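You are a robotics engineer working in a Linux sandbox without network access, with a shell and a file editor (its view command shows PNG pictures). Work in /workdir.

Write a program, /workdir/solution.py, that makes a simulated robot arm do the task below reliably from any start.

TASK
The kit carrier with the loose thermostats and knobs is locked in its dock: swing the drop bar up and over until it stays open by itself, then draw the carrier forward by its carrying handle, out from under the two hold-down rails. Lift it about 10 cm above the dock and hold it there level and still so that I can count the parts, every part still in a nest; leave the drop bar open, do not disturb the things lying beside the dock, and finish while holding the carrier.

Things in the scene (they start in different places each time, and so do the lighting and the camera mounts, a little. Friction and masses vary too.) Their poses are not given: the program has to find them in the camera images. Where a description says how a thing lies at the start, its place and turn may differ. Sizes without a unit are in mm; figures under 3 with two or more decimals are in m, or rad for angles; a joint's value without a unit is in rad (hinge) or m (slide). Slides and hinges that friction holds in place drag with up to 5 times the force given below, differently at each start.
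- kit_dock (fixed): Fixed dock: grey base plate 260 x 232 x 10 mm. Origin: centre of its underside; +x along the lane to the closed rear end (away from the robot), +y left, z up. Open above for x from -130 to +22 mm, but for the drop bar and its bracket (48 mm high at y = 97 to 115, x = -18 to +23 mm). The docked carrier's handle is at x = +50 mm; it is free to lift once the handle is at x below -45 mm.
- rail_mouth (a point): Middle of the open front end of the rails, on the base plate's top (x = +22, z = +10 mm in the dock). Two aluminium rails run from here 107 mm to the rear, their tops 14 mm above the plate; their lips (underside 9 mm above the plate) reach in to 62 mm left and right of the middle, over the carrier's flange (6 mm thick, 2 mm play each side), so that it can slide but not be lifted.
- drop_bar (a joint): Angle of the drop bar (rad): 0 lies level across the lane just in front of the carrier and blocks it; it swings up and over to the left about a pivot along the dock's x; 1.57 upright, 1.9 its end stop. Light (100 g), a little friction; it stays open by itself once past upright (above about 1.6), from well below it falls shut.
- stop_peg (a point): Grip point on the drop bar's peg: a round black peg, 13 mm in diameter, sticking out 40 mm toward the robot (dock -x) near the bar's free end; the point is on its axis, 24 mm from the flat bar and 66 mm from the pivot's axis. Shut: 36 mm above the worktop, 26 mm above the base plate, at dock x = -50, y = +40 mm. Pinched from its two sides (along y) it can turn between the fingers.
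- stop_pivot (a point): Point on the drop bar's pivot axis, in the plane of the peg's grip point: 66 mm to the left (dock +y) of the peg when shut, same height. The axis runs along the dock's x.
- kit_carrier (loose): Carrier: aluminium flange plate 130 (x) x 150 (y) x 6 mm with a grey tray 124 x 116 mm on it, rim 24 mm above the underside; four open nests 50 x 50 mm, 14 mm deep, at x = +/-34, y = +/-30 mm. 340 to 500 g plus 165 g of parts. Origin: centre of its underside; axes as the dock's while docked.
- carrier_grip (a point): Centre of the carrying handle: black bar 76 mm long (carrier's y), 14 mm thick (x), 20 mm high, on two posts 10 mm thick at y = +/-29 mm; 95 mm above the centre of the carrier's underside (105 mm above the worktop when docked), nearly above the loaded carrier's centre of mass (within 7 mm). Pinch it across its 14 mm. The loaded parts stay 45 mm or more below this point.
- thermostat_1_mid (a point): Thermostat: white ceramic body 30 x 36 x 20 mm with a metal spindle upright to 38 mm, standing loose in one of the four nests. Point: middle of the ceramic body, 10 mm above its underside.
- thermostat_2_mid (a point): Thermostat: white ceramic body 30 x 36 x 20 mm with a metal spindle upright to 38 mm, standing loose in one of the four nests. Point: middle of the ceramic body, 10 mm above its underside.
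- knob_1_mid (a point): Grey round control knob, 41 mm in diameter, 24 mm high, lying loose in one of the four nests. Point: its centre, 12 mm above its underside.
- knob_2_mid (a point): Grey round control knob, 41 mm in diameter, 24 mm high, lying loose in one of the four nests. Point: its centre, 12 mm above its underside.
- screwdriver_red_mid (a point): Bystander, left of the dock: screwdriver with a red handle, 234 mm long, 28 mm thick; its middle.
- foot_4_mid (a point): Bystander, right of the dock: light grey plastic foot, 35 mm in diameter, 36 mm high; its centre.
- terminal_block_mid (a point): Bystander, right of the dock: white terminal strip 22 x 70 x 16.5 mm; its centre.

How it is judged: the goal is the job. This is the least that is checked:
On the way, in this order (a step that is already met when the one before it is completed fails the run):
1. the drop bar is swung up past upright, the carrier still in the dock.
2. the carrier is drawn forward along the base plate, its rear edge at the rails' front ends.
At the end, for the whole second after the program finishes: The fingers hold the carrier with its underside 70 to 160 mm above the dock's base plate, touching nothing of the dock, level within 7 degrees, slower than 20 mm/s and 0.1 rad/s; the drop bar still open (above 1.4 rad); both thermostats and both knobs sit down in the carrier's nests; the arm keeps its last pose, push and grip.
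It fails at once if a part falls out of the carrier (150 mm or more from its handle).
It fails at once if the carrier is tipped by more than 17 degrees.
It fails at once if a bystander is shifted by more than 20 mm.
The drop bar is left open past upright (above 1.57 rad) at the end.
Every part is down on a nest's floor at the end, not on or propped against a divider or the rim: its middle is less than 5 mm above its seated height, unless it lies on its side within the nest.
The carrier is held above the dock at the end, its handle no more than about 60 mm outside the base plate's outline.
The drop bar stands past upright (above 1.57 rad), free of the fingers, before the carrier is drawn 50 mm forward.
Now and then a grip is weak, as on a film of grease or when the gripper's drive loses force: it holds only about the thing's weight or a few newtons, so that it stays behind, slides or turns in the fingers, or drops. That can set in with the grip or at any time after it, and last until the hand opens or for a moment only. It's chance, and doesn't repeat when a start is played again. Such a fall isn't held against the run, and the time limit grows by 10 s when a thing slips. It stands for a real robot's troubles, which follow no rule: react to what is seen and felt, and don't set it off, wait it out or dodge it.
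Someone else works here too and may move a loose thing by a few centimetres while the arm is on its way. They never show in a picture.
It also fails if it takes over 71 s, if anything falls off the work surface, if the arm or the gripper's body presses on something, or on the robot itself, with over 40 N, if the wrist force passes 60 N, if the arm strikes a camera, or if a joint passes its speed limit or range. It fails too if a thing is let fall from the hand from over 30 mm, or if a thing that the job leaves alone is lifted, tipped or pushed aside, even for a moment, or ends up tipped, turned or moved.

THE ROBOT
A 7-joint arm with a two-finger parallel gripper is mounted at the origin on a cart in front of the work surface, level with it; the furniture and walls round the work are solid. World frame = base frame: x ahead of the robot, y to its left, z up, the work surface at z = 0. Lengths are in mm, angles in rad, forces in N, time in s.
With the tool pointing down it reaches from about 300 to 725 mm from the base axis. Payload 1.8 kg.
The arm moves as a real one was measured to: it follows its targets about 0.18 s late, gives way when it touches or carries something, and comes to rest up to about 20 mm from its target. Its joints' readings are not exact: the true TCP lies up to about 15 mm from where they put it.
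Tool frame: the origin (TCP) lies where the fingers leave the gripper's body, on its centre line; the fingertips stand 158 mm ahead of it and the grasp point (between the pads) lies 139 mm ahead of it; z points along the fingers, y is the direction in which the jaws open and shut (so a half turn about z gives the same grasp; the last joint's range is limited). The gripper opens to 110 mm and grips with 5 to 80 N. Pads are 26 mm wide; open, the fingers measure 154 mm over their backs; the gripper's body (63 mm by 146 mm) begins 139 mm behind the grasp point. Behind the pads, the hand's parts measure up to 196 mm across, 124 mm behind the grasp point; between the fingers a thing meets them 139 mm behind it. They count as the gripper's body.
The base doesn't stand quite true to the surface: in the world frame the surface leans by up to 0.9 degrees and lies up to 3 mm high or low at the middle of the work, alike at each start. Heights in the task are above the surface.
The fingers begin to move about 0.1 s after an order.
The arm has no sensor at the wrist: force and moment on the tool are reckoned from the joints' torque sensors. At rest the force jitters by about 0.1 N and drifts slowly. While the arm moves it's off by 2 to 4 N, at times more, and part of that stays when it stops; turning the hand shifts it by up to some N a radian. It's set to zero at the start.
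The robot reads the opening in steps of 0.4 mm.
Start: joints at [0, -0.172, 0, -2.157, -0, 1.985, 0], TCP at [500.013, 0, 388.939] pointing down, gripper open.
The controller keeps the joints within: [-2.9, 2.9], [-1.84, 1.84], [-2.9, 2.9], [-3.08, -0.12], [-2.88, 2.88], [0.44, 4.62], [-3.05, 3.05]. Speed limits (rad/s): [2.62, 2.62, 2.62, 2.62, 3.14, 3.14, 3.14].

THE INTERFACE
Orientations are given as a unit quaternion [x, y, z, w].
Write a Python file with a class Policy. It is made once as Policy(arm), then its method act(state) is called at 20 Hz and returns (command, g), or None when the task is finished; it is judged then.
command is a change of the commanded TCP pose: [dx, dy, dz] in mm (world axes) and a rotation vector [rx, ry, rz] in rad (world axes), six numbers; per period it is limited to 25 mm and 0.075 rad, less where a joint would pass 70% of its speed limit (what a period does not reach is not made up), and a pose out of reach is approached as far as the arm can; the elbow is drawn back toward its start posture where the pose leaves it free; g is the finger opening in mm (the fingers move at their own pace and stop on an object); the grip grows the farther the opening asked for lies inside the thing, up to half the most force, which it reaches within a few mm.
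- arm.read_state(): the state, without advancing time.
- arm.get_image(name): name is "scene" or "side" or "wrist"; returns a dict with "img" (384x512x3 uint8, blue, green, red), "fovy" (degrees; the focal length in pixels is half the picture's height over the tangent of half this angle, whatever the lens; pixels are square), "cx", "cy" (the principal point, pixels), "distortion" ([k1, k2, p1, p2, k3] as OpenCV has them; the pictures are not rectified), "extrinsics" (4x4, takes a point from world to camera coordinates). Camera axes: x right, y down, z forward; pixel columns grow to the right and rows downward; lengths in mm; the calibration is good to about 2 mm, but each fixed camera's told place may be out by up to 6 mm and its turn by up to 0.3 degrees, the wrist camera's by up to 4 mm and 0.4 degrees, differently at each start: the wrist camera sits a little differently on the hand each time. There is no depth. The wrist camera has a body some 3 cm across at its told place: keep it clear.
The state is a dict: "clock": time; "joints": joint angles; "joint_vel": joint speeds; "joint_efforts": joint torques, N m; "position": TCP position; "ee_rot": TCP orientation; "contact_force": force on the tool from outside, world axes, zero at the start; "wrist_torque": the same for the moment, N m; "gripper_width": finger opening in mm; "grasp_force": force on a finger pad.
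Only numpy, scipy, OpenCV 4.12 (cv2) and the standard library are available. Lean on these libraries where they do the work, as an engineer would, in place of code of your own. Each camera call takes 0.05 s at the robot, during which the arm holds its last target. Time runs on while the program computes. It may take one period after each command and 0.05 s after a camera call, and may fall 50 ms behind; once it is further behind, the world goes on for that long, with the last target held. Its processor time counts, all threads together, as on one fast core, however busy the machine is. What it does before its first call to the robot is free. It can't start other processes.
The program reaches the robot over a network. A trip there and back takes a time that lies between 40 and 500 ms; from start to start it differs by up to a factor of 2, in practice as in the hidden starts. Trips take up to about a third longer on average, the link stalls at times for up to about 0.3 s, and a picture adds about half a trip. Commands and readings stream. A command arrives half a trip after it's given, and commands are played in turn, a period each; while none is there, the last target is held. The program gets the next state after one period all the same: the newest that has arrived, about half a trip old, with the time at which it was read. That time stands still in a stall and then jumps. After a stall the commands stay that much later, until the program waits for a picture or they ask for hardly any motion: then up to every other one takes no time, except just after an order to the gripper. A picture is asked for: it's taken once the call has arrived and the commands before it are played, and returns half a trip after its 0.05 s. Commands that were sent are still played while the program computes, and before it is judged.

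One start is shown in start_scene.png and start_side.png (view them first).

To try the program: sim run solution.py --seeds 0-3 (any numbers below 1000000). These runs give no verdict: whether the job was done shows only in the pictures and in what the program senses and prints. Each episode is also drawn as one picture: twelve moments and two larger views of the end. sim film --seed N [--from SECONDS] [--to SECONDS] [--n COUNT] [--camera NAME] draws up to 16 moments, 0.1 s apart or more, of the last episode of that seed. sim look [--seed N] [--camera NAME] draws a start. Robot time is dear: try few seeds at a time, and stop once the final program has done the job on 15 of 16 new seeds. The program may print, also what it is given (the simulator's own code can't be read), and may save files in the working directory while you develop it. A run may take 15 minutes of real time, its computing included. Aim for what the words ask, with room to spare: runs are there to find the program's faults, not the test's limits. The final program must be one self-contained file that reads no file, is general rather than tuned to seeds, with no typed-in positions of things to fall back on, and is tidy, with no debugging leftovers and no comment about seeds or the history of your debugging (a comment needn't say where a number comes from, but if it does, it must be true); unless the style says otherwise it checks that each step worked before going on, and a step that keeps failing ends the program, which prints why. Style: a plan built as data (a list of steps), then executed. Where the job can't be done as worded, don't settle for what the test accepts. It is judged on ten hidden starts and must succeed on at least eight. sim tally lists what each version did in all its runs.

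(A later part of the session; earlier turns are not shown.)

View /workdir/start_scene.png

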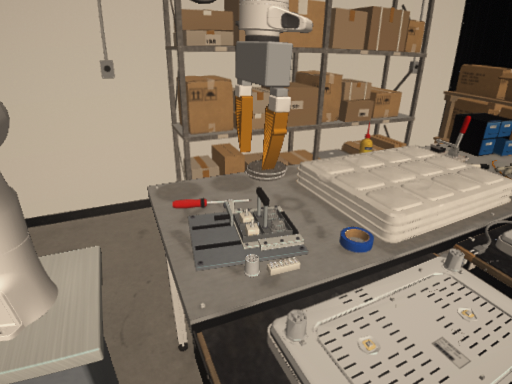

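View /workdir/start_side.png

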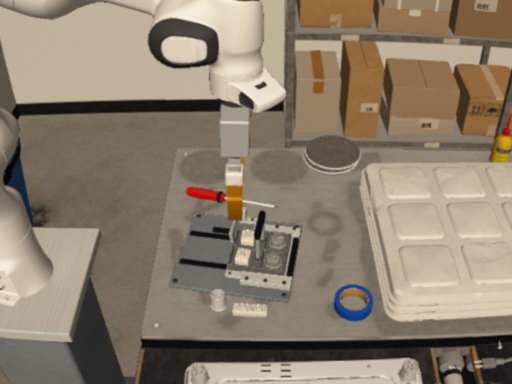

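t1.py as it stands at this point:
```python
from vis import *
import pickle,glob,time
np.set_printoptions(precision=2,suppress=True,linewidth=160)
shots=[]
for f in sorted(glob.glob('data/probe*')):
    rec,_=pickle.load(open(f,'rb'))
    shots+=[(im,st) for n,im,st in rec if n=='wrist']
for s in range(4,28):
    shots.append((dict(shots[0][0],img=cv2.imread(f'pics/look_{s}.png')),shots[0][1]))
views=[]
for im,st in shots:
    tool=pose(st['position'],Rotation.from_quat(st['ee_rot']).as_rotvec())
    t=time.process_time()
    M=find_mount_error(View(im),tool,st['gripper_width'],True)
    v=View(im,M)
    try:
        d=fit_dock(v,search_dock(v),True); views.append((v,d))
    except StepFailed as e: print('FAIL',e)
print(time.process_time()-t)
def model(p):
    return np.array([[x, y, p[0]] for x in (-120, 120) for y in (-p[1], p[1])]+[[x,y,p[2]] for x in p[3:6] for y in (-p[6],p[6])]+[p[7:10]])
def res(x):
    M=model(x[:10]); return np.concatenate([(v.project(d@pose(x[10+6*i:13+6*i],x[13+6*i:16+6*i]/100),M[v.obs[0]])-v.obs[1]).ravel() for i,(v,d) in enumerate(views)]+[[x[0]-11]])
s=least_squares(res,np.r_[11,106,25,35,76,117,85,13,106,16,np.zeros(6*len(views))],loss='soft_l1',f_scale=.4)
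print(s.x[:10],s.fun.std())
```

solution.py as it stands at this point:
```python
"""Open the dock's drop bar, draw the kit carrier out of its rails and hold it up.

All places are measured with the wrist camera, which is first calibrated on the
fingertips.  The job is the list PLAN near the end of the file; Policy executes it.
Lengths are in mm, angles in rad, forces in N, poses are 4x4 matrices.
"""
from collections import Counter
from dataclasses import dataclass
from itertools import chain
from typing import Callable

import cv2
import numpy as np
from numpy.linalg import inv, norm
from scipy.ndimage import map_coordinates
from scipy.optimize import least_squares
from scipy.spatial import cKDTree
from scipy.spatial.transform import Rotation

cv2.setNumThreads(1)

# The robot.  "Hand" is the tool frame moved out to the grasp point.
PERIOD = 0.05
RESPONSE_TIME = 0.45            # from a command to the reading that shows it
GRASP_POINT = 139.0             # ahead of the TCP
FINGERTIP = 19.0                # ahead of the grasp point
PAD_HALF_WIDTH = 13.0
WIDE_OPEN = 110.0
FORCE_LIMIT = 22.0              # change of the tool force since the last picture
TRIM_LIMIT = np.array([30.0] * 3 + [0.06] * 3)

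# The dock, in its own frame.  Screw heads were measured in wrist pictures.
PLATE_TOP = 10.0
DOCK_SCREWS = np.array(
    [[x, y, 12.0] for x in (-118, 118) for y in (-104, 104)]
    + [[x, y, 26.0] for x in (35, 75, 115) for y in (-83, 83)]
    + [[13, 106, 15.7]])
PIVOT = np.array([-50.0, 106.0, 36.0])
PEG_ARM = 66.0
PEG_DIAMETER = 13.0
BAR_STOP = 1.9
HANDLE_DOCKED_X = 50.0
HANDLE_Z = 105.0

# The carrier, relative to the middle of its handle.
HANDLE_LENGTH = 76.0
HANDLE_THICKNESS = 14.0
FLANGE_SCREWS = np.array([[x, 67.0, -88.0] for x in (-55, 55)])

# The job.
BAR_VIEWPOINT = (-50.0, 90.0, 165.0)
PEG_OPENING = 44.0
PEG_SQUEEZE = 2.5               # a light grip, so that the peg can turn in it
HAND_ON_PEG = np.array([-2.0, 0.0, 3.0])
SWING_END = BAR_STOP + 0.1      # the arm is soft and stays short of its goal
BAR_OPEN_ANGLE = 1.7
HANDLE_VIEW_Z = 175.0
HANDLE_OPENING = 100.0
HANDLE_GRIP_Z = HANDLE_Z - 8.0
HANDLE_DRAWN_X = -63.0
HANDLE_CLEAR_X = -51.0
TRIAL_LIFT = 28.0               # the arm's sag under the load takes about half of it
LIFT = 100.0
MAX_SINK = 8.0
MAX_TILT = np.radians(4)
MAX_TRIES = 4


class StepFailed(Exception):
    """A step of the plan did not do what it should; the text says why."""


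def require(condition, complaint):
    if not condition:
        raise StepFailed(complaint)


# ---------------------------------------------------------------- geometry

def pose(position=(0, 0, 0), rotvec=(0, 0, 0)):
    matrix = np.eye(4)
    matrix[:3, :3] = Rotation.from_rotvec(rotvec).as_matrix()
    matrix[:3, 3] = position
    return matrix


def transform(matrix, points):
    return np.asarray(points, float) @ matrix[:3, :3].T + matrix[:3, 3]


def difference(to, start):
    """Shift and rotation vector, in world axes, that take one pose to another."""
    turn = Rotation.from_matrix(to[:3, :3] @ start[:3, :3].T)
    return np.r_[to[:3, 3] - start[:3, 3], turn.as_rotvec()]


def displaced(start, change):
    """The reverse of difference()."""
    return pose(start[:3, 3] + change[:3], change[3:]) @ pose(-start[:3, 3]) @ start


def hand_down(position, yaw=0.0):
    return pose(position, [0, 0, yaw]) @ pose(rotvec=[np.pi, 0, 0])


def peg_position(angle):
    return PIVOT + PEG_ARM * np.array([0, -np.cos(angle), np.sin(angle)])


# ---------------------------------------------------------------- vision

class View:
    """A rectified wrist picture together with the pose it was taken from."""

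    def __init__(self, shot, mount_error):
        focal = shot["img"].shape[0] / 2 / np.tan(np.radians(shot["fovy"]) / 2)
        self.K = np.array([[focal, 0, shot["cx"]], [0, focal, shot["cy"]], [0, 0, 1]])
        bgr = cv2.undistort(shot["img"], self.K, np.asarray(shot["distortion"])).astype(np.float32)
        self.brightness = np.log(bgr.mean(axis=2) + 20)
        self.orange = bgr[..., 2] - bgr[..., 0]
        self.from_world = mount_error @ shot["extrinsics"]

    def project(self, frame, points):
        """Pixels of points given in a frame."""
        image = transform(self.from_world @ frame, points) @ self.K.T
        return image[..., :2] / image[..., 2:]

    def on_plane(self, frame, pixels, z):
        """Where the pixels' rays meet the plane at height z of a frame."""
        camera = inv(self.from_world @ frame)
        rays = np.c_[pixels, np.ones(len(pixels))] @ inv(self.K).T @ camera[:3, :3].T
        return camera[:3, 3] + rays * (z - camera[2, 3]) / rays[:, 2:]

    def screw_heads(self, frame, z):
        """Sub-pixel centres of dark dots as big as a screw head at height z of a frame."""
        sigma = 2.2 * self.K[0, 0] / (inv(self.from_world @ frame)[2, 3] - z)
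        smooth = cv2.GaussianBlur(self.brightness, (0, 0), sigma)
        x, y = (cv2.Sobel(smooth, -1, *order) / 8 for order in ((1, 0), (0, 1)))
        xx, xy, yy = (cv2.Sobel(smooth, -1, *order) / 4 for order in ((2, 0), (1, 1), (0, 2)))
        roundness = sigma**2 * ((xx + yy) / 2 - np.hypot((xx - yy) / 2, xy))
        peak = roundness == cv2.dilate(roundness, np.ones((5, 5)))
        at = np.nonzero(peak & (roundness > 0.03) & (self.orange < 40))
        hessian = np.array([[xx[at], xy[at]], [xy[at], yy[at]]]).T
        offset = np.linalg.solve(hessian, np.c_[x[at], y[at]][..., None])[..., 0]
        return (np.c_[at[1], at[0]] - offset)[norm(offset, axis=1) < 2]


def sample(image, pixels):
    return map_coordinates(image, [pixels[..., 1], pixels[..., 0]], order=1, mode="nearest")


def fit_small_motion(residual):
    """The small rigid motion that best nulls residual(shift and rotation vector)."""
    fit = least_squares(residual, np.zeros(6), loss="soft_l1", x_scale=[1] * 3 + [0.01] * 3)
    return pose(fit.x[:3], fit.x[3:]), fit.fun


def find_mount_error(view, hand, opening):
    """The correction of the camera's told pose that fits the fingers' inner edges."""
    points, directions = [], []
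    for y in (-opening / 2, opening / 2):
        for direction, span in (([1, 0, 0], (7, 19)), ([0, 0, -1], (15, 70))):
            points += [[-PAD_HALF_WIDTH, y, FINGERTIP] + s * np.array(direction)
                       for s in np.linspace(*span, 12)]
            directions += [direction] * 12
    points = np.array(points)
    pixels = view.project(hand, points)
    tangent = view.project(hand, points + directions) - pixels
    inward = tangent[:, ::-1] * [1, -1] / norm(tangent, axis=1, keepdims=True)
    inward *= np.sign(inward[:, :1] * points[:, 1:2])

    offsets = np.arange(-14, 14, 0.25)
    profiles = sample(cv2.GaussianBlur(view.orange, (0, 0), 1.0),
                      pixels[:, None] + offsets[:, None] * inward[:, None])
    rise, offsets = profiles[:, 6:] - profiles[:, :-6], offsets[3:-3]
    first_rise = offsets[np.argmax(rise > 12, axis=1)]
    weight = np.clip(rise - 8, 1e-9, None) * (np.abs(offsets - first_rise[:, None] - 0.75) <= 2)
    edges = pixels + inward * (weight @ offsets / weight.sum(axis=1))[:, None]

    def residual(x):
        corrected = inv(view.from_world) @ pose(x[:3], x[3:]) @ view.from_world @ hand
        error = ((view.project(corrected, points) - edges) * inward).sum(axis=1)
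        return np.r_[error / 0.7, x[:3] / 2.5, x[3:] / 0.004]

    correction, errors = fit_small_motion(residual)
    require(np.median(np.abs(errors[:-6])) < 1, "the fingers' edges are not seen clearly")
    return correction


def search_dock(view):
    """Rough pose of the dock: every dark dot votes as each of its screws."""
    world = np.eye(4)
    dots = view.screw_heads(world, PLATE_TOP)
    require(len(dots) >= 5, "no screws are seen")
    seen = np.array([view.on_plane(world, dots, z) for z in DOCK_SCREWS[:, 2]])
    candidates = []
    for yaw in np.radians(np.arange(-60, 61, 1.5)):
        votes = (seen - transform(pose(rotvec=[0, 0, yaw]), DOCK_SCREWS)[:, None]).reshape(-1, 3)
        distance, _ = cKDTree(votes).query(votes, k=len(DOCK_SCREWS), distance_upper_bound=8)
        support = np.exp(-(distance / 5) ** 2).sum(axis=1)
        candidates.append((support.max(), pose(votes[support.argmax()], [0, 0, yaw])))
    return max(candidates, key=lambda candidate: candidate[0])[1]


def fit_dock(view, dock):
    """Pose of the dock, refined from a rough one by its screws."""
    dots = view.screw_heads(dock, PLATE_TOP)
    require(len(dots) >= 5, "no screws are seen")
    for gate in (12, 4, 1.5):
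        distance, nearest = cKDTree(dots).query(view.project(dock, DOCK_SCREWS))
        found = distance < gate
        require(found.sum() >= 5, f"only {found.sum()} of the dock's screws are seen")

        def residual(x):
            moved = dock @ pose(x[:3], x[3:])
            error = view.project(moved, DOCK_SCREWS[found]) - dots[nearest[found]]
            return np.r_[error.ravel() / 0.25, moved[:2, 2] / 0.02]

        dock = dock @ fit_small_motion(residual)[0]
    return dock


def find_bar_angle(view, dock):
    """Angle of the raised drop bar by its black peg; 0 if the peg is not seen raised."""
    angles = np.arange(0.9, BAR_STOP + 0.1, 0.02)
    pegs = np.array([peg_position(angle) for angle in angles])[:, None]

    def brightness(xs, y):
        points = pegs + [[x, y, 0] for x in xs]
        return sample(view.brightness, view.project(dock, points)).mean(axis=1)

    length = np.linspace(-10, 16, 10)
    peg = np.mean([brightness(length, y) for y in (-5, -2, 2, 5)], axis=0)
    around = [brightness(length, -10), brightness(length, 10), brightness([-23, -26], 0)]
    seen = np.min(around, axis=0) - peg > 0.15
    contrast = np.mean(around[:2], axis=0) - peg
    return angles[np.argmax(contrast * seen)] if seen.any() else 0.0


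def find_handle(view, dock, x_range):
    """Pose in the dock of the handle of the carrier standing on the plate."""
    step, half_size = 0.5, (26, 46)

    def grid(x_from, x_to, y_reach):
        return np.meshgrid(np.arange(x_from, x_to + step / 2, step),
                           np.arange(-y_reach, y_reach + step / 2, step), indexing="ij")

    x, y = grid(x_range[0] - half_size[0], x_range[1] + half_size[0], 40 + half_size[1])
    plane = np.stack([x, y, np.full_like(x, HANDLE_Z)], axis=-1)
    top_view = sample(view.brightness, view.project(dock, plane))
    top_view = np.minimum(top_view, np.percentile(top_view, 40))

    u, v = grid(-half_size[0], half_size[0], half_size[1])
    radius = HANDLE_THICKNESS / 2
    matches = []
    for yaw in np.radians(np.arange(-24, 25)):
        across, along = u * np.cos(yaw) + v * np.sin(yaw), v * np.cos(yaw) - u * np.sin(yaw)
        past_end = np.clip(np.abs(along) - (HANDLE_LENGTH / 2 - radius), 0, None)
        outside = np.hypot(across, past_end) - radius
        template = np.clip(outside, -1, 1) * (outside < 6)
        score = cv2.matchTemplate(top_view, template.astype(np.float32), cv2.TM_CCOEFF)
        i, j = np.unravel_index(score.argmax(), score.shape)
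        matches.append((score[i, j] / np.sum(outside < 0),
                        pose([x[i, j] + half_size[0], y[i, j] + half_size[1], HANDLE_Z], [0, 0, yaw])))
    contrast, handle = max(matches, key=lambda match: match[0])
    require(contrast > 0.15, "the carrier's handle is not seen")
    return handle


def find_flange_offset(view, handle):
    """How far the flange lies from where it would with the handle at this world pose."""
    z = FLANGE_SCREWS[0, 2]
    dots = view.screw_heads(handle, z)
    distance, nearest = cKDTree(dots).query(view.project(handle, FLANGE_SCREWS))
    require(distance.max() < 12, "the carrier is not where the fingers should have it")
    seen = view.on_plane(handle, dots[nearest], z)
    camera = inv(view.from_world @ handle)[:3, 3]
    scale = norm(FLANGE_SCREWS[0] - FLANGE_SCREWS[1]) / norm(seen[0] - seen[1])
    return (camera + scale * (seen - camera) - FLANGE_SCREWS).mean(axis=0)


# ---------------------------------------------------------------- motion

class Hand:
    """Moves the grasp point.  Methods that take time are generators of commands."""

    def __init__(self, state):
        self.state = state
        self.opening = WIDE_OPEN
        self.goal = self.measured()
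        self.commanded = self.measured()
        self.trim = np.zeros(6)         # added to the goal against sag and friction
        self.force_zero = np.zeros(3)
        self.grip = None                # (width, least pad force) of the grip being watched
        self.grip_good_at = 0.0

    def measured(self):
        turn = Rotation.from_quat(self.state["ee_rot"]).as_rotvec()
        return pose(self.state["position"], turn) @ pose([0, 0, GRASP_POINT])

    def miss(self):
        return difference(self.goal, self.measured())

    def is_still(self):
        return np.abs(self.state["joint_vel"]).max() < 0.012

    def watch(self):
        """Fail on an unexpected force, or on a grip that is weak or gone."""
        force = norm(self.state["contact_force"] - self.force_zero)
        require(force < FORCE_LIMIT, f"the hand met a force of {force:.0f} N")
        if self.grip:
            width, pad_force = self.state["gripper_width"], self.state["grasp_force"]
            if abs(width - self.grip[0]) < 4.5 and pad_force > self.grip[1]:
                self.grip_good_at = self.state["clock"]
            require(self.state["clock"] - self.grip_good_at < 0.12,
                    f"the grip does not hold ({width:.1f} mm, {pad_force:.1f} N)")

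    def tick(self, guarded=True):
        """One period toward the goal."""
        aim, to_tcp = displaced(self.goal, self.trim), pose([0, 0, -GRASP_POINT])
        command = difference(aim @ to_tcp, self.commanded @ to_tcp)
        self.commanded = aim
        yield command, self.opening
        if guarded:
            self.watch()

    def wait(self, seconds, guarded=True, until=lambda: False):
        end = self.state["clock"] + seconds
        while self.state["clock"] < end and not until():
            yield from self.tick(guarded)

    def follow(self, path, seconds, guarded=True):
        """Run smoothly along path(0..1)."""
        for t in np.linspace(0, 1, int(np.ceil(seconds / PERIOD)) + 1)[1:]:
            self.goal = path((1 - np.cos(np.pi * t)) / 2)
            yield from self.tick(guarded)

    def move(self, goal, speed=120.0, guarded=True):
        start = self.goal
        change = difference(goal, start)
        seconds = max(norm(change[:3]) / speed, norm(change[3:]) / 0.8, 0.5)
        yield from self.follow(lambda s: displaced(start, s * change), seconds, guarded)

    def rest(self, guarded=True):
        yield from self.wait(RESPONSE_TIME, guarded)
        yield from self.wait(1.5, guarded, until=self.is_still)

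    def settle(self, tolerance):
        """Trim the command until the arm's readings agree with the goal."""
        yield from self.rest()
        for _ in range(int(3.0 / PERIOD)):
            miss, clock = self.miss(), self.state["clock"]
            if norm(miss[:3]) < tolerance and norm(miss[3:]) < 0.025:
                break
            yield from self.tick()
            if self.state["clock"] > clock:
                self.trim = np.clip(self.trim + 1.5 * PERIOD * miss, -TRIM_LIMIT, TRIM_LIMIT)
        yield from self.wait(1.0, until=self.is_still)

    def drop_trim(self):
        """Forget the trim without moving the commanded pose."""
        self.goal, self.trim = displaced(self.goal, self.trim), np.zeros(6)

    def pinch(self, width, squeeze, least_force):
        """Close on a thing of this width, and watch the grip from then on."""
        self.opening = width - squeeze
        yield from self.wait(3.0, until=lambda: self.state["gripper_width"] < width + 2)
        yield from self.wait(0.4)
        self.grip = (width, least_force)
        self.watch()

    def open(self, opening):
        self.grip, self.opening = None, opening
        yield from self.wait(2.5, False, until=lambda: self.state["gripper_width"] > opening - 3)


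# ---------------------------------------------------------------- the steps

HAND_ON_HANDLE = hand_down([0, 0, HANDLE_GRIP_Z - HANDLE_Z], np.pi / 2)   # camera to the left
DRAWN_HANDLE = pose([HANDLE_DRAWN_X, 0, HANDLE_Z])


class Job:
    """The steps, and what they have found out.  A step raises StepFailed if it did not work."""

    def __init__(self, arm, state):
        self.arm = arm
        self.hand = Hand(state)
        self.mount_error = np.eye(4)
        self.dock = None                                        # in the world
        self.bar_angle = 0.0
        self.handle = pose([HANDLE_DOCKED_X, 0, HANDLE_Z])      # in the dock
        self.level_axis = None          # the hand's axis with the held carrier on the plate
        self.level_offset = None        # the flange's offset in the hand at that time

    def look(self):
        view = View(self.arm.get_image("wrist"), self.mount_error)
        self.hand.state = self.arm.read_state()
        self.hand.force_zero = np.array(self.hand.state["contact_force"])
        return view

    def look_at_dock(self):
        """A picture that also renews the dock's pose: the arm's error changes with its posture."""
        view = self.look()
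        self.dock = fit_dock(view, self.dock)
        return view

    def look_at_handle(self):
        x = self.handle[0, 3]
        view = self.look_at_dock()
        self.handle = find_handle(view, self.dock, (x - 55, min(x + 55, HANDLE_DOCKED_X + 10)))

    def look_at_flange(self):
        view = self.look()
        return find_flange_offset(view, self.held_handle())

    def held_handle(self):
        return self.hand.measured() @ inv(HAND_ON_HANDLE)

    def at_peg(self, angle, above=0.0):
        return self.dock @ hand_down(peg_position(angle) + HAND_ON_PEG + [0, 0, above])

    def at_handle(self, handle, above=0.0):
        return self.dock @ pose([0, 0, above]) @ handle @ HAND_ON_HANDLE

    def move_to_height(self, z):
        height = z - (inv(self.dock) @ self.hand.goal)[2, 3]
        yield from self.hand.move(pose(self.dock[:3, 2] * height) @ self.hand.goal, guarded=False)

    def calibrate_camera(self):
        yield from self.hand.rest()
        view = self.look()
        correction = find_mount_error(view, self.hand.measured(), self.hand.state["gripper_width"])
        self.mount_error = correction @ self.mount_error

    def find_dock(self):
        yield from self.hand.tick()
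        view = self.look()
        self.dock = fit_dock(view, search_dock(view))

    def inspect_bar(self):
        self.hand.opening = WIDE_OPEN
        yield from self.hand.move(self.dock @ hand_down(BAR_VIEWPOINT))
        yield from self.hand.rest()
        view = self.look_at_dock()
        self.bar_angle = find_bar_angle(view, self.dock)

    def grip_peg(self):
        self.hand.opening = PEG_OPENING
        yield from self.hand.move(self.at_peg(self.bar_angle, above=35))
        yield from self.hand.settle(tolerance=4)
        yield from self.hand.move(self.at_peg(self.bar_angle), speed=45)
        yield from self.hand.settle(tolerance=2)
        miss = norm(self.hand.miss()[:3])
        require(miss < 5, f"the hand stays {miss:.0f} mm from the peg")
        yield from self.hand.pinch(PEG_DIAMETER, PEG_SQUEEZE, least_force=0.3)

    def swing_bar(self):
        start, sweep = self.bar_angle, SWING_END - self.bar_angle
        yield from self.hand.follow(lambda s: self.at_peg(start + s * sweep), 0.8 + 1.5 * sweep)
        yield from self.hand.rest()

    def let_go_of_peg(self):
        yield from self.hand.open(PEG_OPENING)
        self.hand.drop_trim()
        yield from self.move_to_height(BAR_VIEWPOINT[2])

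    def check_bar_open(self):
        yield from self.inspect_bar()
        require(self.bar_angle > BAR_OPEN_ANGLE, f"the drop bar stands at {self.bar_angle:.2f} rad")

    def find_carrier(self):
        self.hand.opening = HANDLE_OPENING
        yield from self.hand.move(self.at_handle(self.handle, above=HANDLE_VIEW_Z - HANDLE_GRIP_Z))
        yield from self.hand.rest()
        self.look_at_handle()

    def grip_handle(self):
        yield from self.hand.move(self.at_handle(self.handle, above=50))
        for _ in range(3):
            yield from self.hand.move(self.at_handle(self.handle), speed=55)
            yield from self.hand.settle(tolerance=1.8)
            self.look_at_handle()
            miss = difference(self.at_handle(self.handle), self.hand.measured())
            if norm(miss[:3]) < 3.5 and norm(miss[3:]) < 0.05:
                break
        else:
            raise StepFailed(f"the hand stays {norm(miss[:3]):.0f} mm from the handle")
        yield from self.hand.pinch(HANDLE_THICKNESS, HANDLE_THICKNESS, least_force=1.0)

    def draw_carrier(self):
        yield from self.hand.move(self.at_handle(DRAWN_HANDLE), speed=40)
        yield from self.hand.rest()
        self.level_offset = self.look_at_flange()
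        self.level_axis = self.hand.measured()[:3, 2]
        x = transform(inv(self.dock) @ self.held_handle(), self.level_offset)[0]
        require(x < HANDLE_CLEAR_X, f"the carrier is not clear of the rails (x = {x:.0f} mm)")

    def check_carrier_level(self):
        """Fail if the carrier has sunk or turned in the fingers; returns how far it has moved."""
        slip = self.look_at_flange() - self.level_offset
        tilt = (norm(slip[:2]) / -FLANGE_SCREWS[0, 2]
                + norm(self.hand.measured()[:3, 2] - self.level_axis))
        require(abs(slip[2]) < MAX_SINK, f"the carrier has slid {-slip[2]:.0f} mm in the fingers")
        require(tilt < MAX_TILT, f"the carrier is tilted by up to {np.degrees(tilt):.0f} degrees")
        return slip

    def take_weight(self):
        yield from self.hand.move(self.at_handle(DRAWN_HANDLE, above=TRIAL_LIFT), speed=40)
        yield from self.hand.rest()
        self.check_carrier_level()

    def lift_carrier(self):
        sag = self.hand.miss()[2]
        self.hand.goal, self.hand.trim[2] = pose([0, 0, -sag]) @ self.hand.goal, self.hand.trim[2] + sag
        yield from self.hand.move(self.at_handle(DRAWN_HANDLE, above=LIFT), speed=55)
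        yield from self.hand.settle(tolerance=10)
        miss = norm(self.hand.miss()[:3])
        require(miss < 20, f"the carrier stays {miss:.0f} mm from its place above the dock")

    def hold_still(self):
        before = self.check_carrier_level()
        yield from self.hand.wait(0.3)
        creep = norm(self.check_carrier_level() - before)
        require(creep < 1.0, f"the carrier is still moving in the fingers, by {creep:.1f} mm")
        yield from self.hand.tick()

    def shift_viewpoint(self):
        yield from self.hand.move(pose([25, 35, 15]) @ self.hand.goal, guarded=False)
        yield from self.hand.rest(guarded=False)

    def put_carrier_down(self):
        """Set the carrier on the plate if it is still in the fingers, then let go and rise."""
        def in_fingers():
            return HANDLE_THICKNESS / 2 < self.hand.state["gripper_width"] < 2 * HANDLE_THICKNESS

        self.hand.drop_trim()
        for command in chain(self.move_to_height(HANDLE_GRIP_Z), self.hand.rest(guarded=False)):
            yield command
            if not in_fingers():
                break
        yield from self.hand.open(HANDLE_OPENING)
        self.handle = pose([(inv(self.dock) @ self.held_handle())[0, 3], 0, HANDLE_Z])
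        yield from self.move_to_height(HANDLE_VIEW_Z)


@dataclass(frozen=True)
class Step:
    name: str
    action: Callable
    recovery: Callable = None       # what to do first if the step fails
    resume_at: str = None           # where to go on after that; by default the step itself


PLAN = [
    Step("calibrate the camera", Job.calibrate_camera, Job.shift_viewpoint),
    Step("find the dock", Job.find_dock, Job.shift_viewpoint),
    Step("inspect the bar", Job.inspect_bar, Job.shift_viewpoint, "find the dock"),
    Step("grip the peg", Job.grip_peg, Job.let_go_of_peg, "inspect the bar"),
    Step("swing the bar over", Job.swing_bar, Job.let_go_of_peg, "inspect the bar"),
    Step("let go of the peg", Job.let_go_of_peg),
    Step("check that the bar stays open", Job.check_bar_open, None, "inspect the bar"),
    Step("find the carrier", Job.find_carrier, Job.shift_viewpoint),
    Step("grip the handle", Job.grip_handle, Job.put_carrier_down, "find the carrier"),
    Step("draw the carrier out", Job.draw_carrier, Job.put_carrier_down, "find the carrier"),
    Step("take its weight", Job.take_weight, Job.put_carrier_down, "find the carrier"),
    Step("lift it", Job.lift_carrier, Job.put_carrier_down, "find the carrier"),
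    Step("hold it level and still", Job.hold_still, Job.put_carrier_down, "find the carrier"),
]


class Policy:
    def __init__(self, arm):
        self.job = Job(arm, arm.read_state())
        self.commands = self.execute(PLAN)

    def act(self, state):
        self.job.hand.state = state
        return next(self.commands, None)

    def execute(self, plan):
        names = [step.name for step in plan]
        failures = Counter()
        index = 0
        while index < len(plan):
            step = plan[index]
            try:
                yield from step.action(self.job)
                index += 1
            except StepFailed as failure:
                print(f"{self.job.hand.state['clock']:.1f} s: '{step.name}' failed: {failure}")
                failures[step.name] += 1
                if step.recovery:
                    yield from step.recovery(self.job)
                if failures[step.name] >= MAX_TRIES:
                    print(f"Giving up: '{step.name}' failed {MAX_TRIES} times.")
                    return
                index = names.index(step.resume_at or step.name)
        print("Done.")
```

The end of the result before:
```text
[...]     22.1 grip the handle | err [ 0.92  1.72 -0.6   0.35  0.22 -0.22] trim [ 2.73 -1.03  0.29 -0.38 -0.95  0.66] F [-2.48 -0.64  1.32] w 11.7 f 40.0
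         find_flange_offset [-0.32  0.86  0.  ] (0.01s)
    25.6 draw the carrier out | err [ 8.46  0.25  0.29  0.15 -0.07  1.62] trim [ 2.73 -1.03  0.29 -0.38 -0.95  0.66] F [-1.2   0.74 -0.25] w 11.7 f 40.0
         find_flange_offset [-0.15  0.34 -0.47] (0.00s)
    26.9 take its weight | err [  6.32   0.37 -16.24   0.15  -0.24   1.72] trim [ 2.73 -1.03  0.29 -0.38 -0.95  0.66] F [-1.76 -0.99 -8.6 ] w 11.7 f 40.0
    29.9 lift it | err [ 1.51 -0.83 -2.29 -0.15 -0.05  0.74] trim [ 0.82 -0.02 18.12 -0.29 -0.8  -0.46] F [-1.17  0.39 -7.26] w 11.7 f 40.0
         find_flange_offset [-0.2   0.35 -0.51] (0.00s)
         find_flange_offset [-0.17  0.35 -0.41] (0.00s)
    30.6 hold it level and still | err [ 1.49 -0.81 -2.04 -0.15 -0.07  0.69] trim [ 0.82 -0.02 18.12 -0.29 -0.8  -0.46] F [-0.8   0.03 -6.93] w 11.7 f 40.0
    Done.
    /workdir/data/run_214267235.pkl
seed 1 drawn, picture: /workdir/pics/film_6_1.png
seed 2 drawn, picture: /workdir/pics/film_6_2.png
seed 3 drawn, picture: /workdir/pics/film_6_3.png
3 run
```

```bash
cd /workdir; cat > t3.py <<'E'
import pickle,sys,glob,os
from solution import *
np.set_printoptions(precision=1,suppress=True,linewidth=190)
out=[]
for f in sorted(glob.glob('data/run*'))[:4]:
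    LOG,SHOTS=pickle.load(open(f,'rb')); row=[]
    for n,im,st,M,d in SHOTS:
        if n in('find the carrier','grip the handle'):
            v=View(im,M); d=fit_dock(v,d); h=find_handle(v,d,(-5,60))
            X,Y=np.meshgrid(np.arange(20,80,1/6),np.arange(70,-70,-1/6))
            px=v.project(d,np.stack([X,Y,X*0+105],-1))
            o=((sample(v.brightness,px)-3.3)*120).clip(0,255).astype(np.uint8); o=cv2.cvtColor(o,cv2.COLOR_GRAY2BGR)
            cv2.rectangle(o,(int((h[0,3]-7-20)*6),int((70-h[1,3]-38)*6)),(int((h[0,3]+7-20)*6),int((70-h[1,3]+38)*6)),(0,255,0))
            dots=v.screw_heads(d,17); P=v.on_plane(d,dots,17); k=np.argmin(norm(P-[-5,67,17],axis=1))
            print(f,n,h[:2,3],'screw',P[k,:2]-[-55,67]); row.append(o)
    out.append(np.vstack(row[:2]))
cv2.imwrite('pics/h.png',np.hstack(out))
E
python3 t3.py
```

View /workdir/pics/h.png

```text
data/run_214123352.pkl find the carrier [50.5  0.5] screw [50.2  0.9]
data/run_214123352.pkl grip the handle [50.  1.] screw [50.3  0.8]
data/run_214267235.pkl find the carrier [49.  -0.5] screw [48.7 -0.1]
data/run_214267235.pkl grip the handle [49.  0.] screw [48.8 -0.1]
data/run_214267863.pkl find the carrier [49.5 -0.5] screw [49.7  0.5]
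data/run_214267863.pkl grip the handle [49.5 -1.5] screw [49.8  0.4]
data/run_214267885.pkl find the carrier [49.5 -1.5] screw [49.3 -0.2]
data/run_214267885.pkl grip the handle [49.5 -3. ] screw [49.3 -0.2]
```

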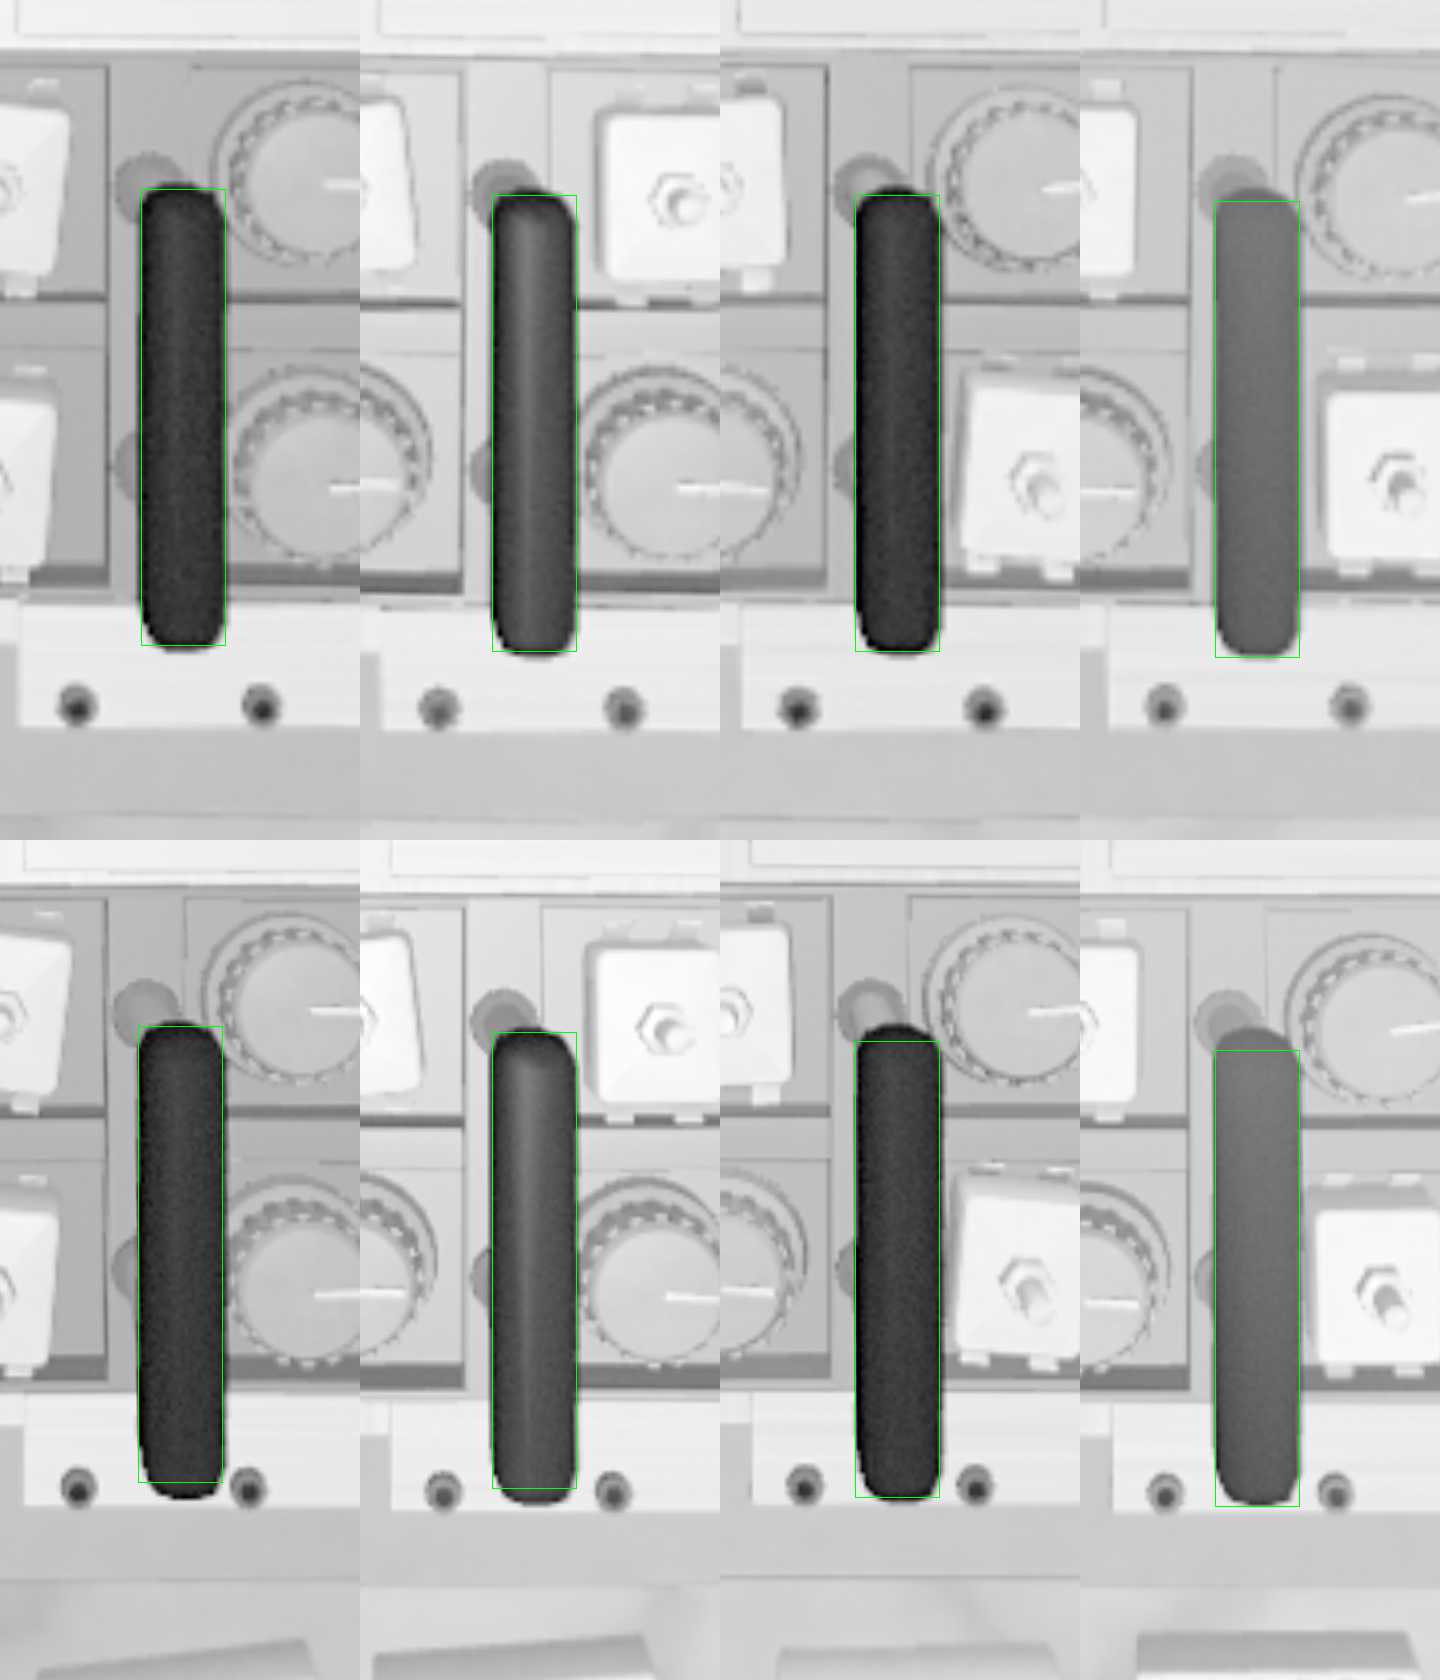

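```bash
cd /workdir; python3 - <<'E'
s=open('solution.py').read()
def rep(a,b):
    global s
    assert s.count(a)==1,a
    s=s.replace(a,b)
rep("HANDLE_LENGTH = 76.0","HANDLE_OUTLINE = 80.0           # its length as seen obliquely from above")
rep("(HANDLE_LENGTH / 2 - radius)","(HANDLE_OUTLINE / 2 - radius)")
rep("np.clip(outside, -1, 1) * (outside < 6)","np.clip(outside / 2, -1, 1) * (outside < 6)")
rep("step, half_size = 0.5, (26, 46)","step, half_size = 0.5, (28, 48)")
rep("np.log(bgr.mean(axis=2) + 20)","np.log(bgr.max(axis=2) + 20)")
rep("# The carrier, relative to the middle of its handle.","# The carrier, relative to the middle of its handle.  Screws measured as above.")
rep('''    def drop_trim(self):
        """Forget the trim without moving the commanded pose."""
        self.goal, self.trim = displaced(self.goal, self.trim), np.zeros(6)
''','''    def set_trim(self, trim):
        """Change the trim without a jump: it takes effect over the next move."""
        self.goal, self.trim = displaced(self.commanded, -trim), trim
''')
s=s.replace("self.hand.drop_trim()","self.hand.set_trim(np.zeros(6))")
rep('''        sag = self.hand.miss()[2]
        self.hand.goal, self.hand.trim[2] = pose([0, 0, -sag]) @ self.hand.goal, self.hand.trim[2] + sag
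''','''        sag = self.hand.miss() * [0, 0, 1, 0, 0, 0]
        self.hand.set_trim(self.hand.trim + sag)
''')
rep('''until=lambda: self.state["gripper_width"] > opening - 3)
''','''until=lambda: self.state["gripper_width"] > opening - 3)
        require(self.state["gripper_width"] > opening - 3, "the fingers do not open")
''')
rep("HANDLE_THICKNESS, least_force=1.0)","HANDLE_THICKNESS, least_force=32.0)")
rep('''speed=40)
        yield from self.hand.rest()
        self.level_offset''','''speed=40)
        yield from self.hand.settle(tolerance=5)
        self.level_offset''')
rep('''        self.mount_error = np.eye(4)
''','''        self.mount_error = np.eye(4)
        self.hand_in_camera = None
''')
rep('''        return find_flange_offset(view, self.held_handle())
''','''        hand = inv(view.from_world) @ self.hand_in_camera
        return find_flange_offset(view, hand @ inv(HAND_ON_HANDLE))
''')
rep('''        self.mount_error = correction @ self.mount_error
''','''        self.mount_error = correction @ self.mount_error
        self.hand_in_camera = correction @ view.from_world @ self.hand.measured()
''')
rep('''    def hold_still(self):''','''    def check_bar_still_open(self):
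        yield from self.hand.tick(guarded=False)
        view = self.look_at_dock()
        angle = find_bar_angle(view, self.dock)
        require(angle > BAR_UPRIGHT, f"the drop bar stands at {angle:.2f} rad")

    def hold_still(self):''')
rep("BAR_STOP = 1.9","BAR_UPRIGHT = 1.6\nBAR_STOP = 1.9")
rep('''    Step("hold it level''','''    Step("check that the bar is still open", Job.check_bar_still_open),
    Step("hold it level''')
a=s.index("    def execute")
s=s[:a]+'''    def execute(self, plan):
        names = [step.name for step in plan]
        failures = Counter()
        index = 0
        try:
            while index < len(plan):
                step = plan[index]
                try:
                    yield from step.action(self.job)
                    index += 1
                except StepFailed as failure:
                    print(f"{self.job.hand.state['clock']:.1f} s: '{step.name}' failed: {failure}")
                    failures[step.name] += 1
                    if step.recovery:
                        yield from step.recovery(self.job)
                    require(failures[step.name] < MAX_TRIES,
                            f"'{step.name}' failed {MAX_TRIES} times: {failure}")
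                    index = names.index(step.resume_at or step.name)
        except StepFailed as failure:
            print(f"Giving up: {failure}")
        else:
            print("Done: the carrier is held above the dock and the bar is open.")
'''
open('solution.py','w').write(s)
E
python3 t3.py
cat > t4.py <<'E'
import pickle,glob
from solution import *
np.set_printoptions(precision=1,suppress=True,linewidth=190)
for f in sorted(glob.glob('data/run*')):
    LOG,SHOTS=pickle.load(open(f,'rb'))
    fs=[st['grasp_force'] for n,st,*_ in LOG if n.split()[0] in('draw','take','lift','hold')]
    print(f,'force',min(fs))
    for n,im,st,M,d in SHOTS:
        if n.startswith(('hold','check','inspect')):
            v=View(im,M); d=fit_dock(v,d); print('  ',n,find_bar_angle(v,d),d[:3,3],(cKDTree(v.screw_heads(d,10)).query(v.project(d,DOCK_SCREWS))[0]<1.5).sum())
LOG,SHOTS=pickle.load(open(f,'rb')); im,st=SHOTS[0][1:3]
hand=Hand(st).measured()
for s in range(4,28):
    sh=dict(im,img=cv2.imread(f'pics/look_{s}.png')); v=View(sh,find_mount_error(View(sh,np.eye(4)),hand,110.2)); d=fit_dock(v,search_dock(v))
    print(s,d[:3,3],(cKDTree(v.screw_heads(d,10)).query(v.project(d,DOCK_SCREWS))[0]<1.5).sum(),find_handle(v,d,(-5,60))[:2,3])
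E
python3 t4.py
```

```text
data/run_214123352.pkl find the carrier [50.5  0.5] screw [50.2  0.9]
data/run_214123352.pkl grip the handle [50.5  0. ] screw [50.2  0.8]
data/run_214267235.pkl find the carrier [48.5  0. ] screw [48.7 -0.1]
data/run_214267235.pkl grip the handle [48.5 -0.5] screw [48.8 -0.1]
data/run_214267863.pkl find the carrier [49.5  0. ] screw [49.7  0.5]
data/run_214267863.pkl grip the handle [49.5 -0.5] screw [49.8  0.4]
data/run_214267885.pkl find the carrier [49.5  0. ] screw [49.3 -0.1]
data/run_214267885.pkl grip the handle [49.5 -1.5] screw [49.3 -0.2]
data/run_214123352.pkl force 22.724800077970144
   inspect the drop bar 0.0 [580.6  61.    5.7] 10
   check that the bar stays open 1.7800000000000007 [580.6  61.2   5.6] 10
   hold it level and still 1.8000000000000007 [580.1  59.    5. ] 8
data/run_214267235.pkl force 39.97812578497772
   inspect the bar 0.0 [604.9 137.9   6.3] 10
   check that the bar stays open 1.8600000000000008 [604.9 138.1   6.4] 10
   hold it level and still 1.8600000000000008 [605.1 135.6   5.1] 7
   hold it level and still 1.8600000000000008 [605.1 135.7   5. ] 7
data/run_214267863.pkl force 39.96583899981488
   inspect the bar 0.0 [538.5 154.5   6.1] 10
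   check that the bar stays open 1.9000000000000008 [538.5 154.7   6.1] 10
   hold it level and still 1.9000000000000008 [538.2 154.    5.8] 8
   hold it level and still 1.9000000000000008 [538.2 154.    5.8] 8
data/run_214267885.pkl force 39.999473910615635
   inspect the bar 0.0 [619.7 116.    6.9] 10
   check that the bar stays open 1.8400000000000007 [619.8 116.2   6.9] 10
   hold it level and still 1.8400000000000007 [619.7 113.9   5.3] 9
   hold it level and still 1.8400000000000007 [619.7 113.9   5.2] 9
4 [573.8  94.9   2.1] 11 [49.5 -0.5]
5 [575.9 100.4   2.4] 11 [48.5 -0.5]
6 [511.3 200.3   1.2] 9 [50.5  0.5]
7 [546.1 112.3   1.8] 11 [49.5  0. ]
8 [600.9 139.5   2.1] 9 [50.   0.5]
9 [550.7 131.4   2.4] 10 [50.   1.5]
10 [500.3  82.7   2.3] 11 [49.5 -0.5]
11 [547.6  80.7   2.3] 11 [48.5  1.5]
12 [516.5 139.4   1.5] 11 [49.  -0.5]
13 [548.9 114.1   2.7] 11 [48.5  0.5]
14 [614.3 155.    3.4] 9 [49.5  1. ]
15 [557.7 145.8   2.2] 11 [50.  -0.5]
16 [525.7  13.    2.7] 10 [50. -1.]
17 [497.9  49.7   2.3] 10 [48.5  1. ]
18 [522.3 202.2   1.1] 9 [51.   0.5]
19 [551.9  81.5   3.2] 11 [49.   0.5]
20 [545.1  56.4   3. ] 11 [49.5 -0.5]
21 [500.2 240.9   0. ] 9 [50.5  0.5]
22 [596.  144.1   2.3] 9 [49.5  2. ]
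23 [555.3 103.9   3.1] 11 [50.   0.5]
24 [499.6  21.3   2.4] 10 [49.5  0.5]
25 [549.6  40.4   3.9] 11 [48.  -0.5]
26 [619.  142.9   2. ] 7 [49.5  1. ]
27 [554.8 202.    1.3] 10 [50.5  1. ]
```

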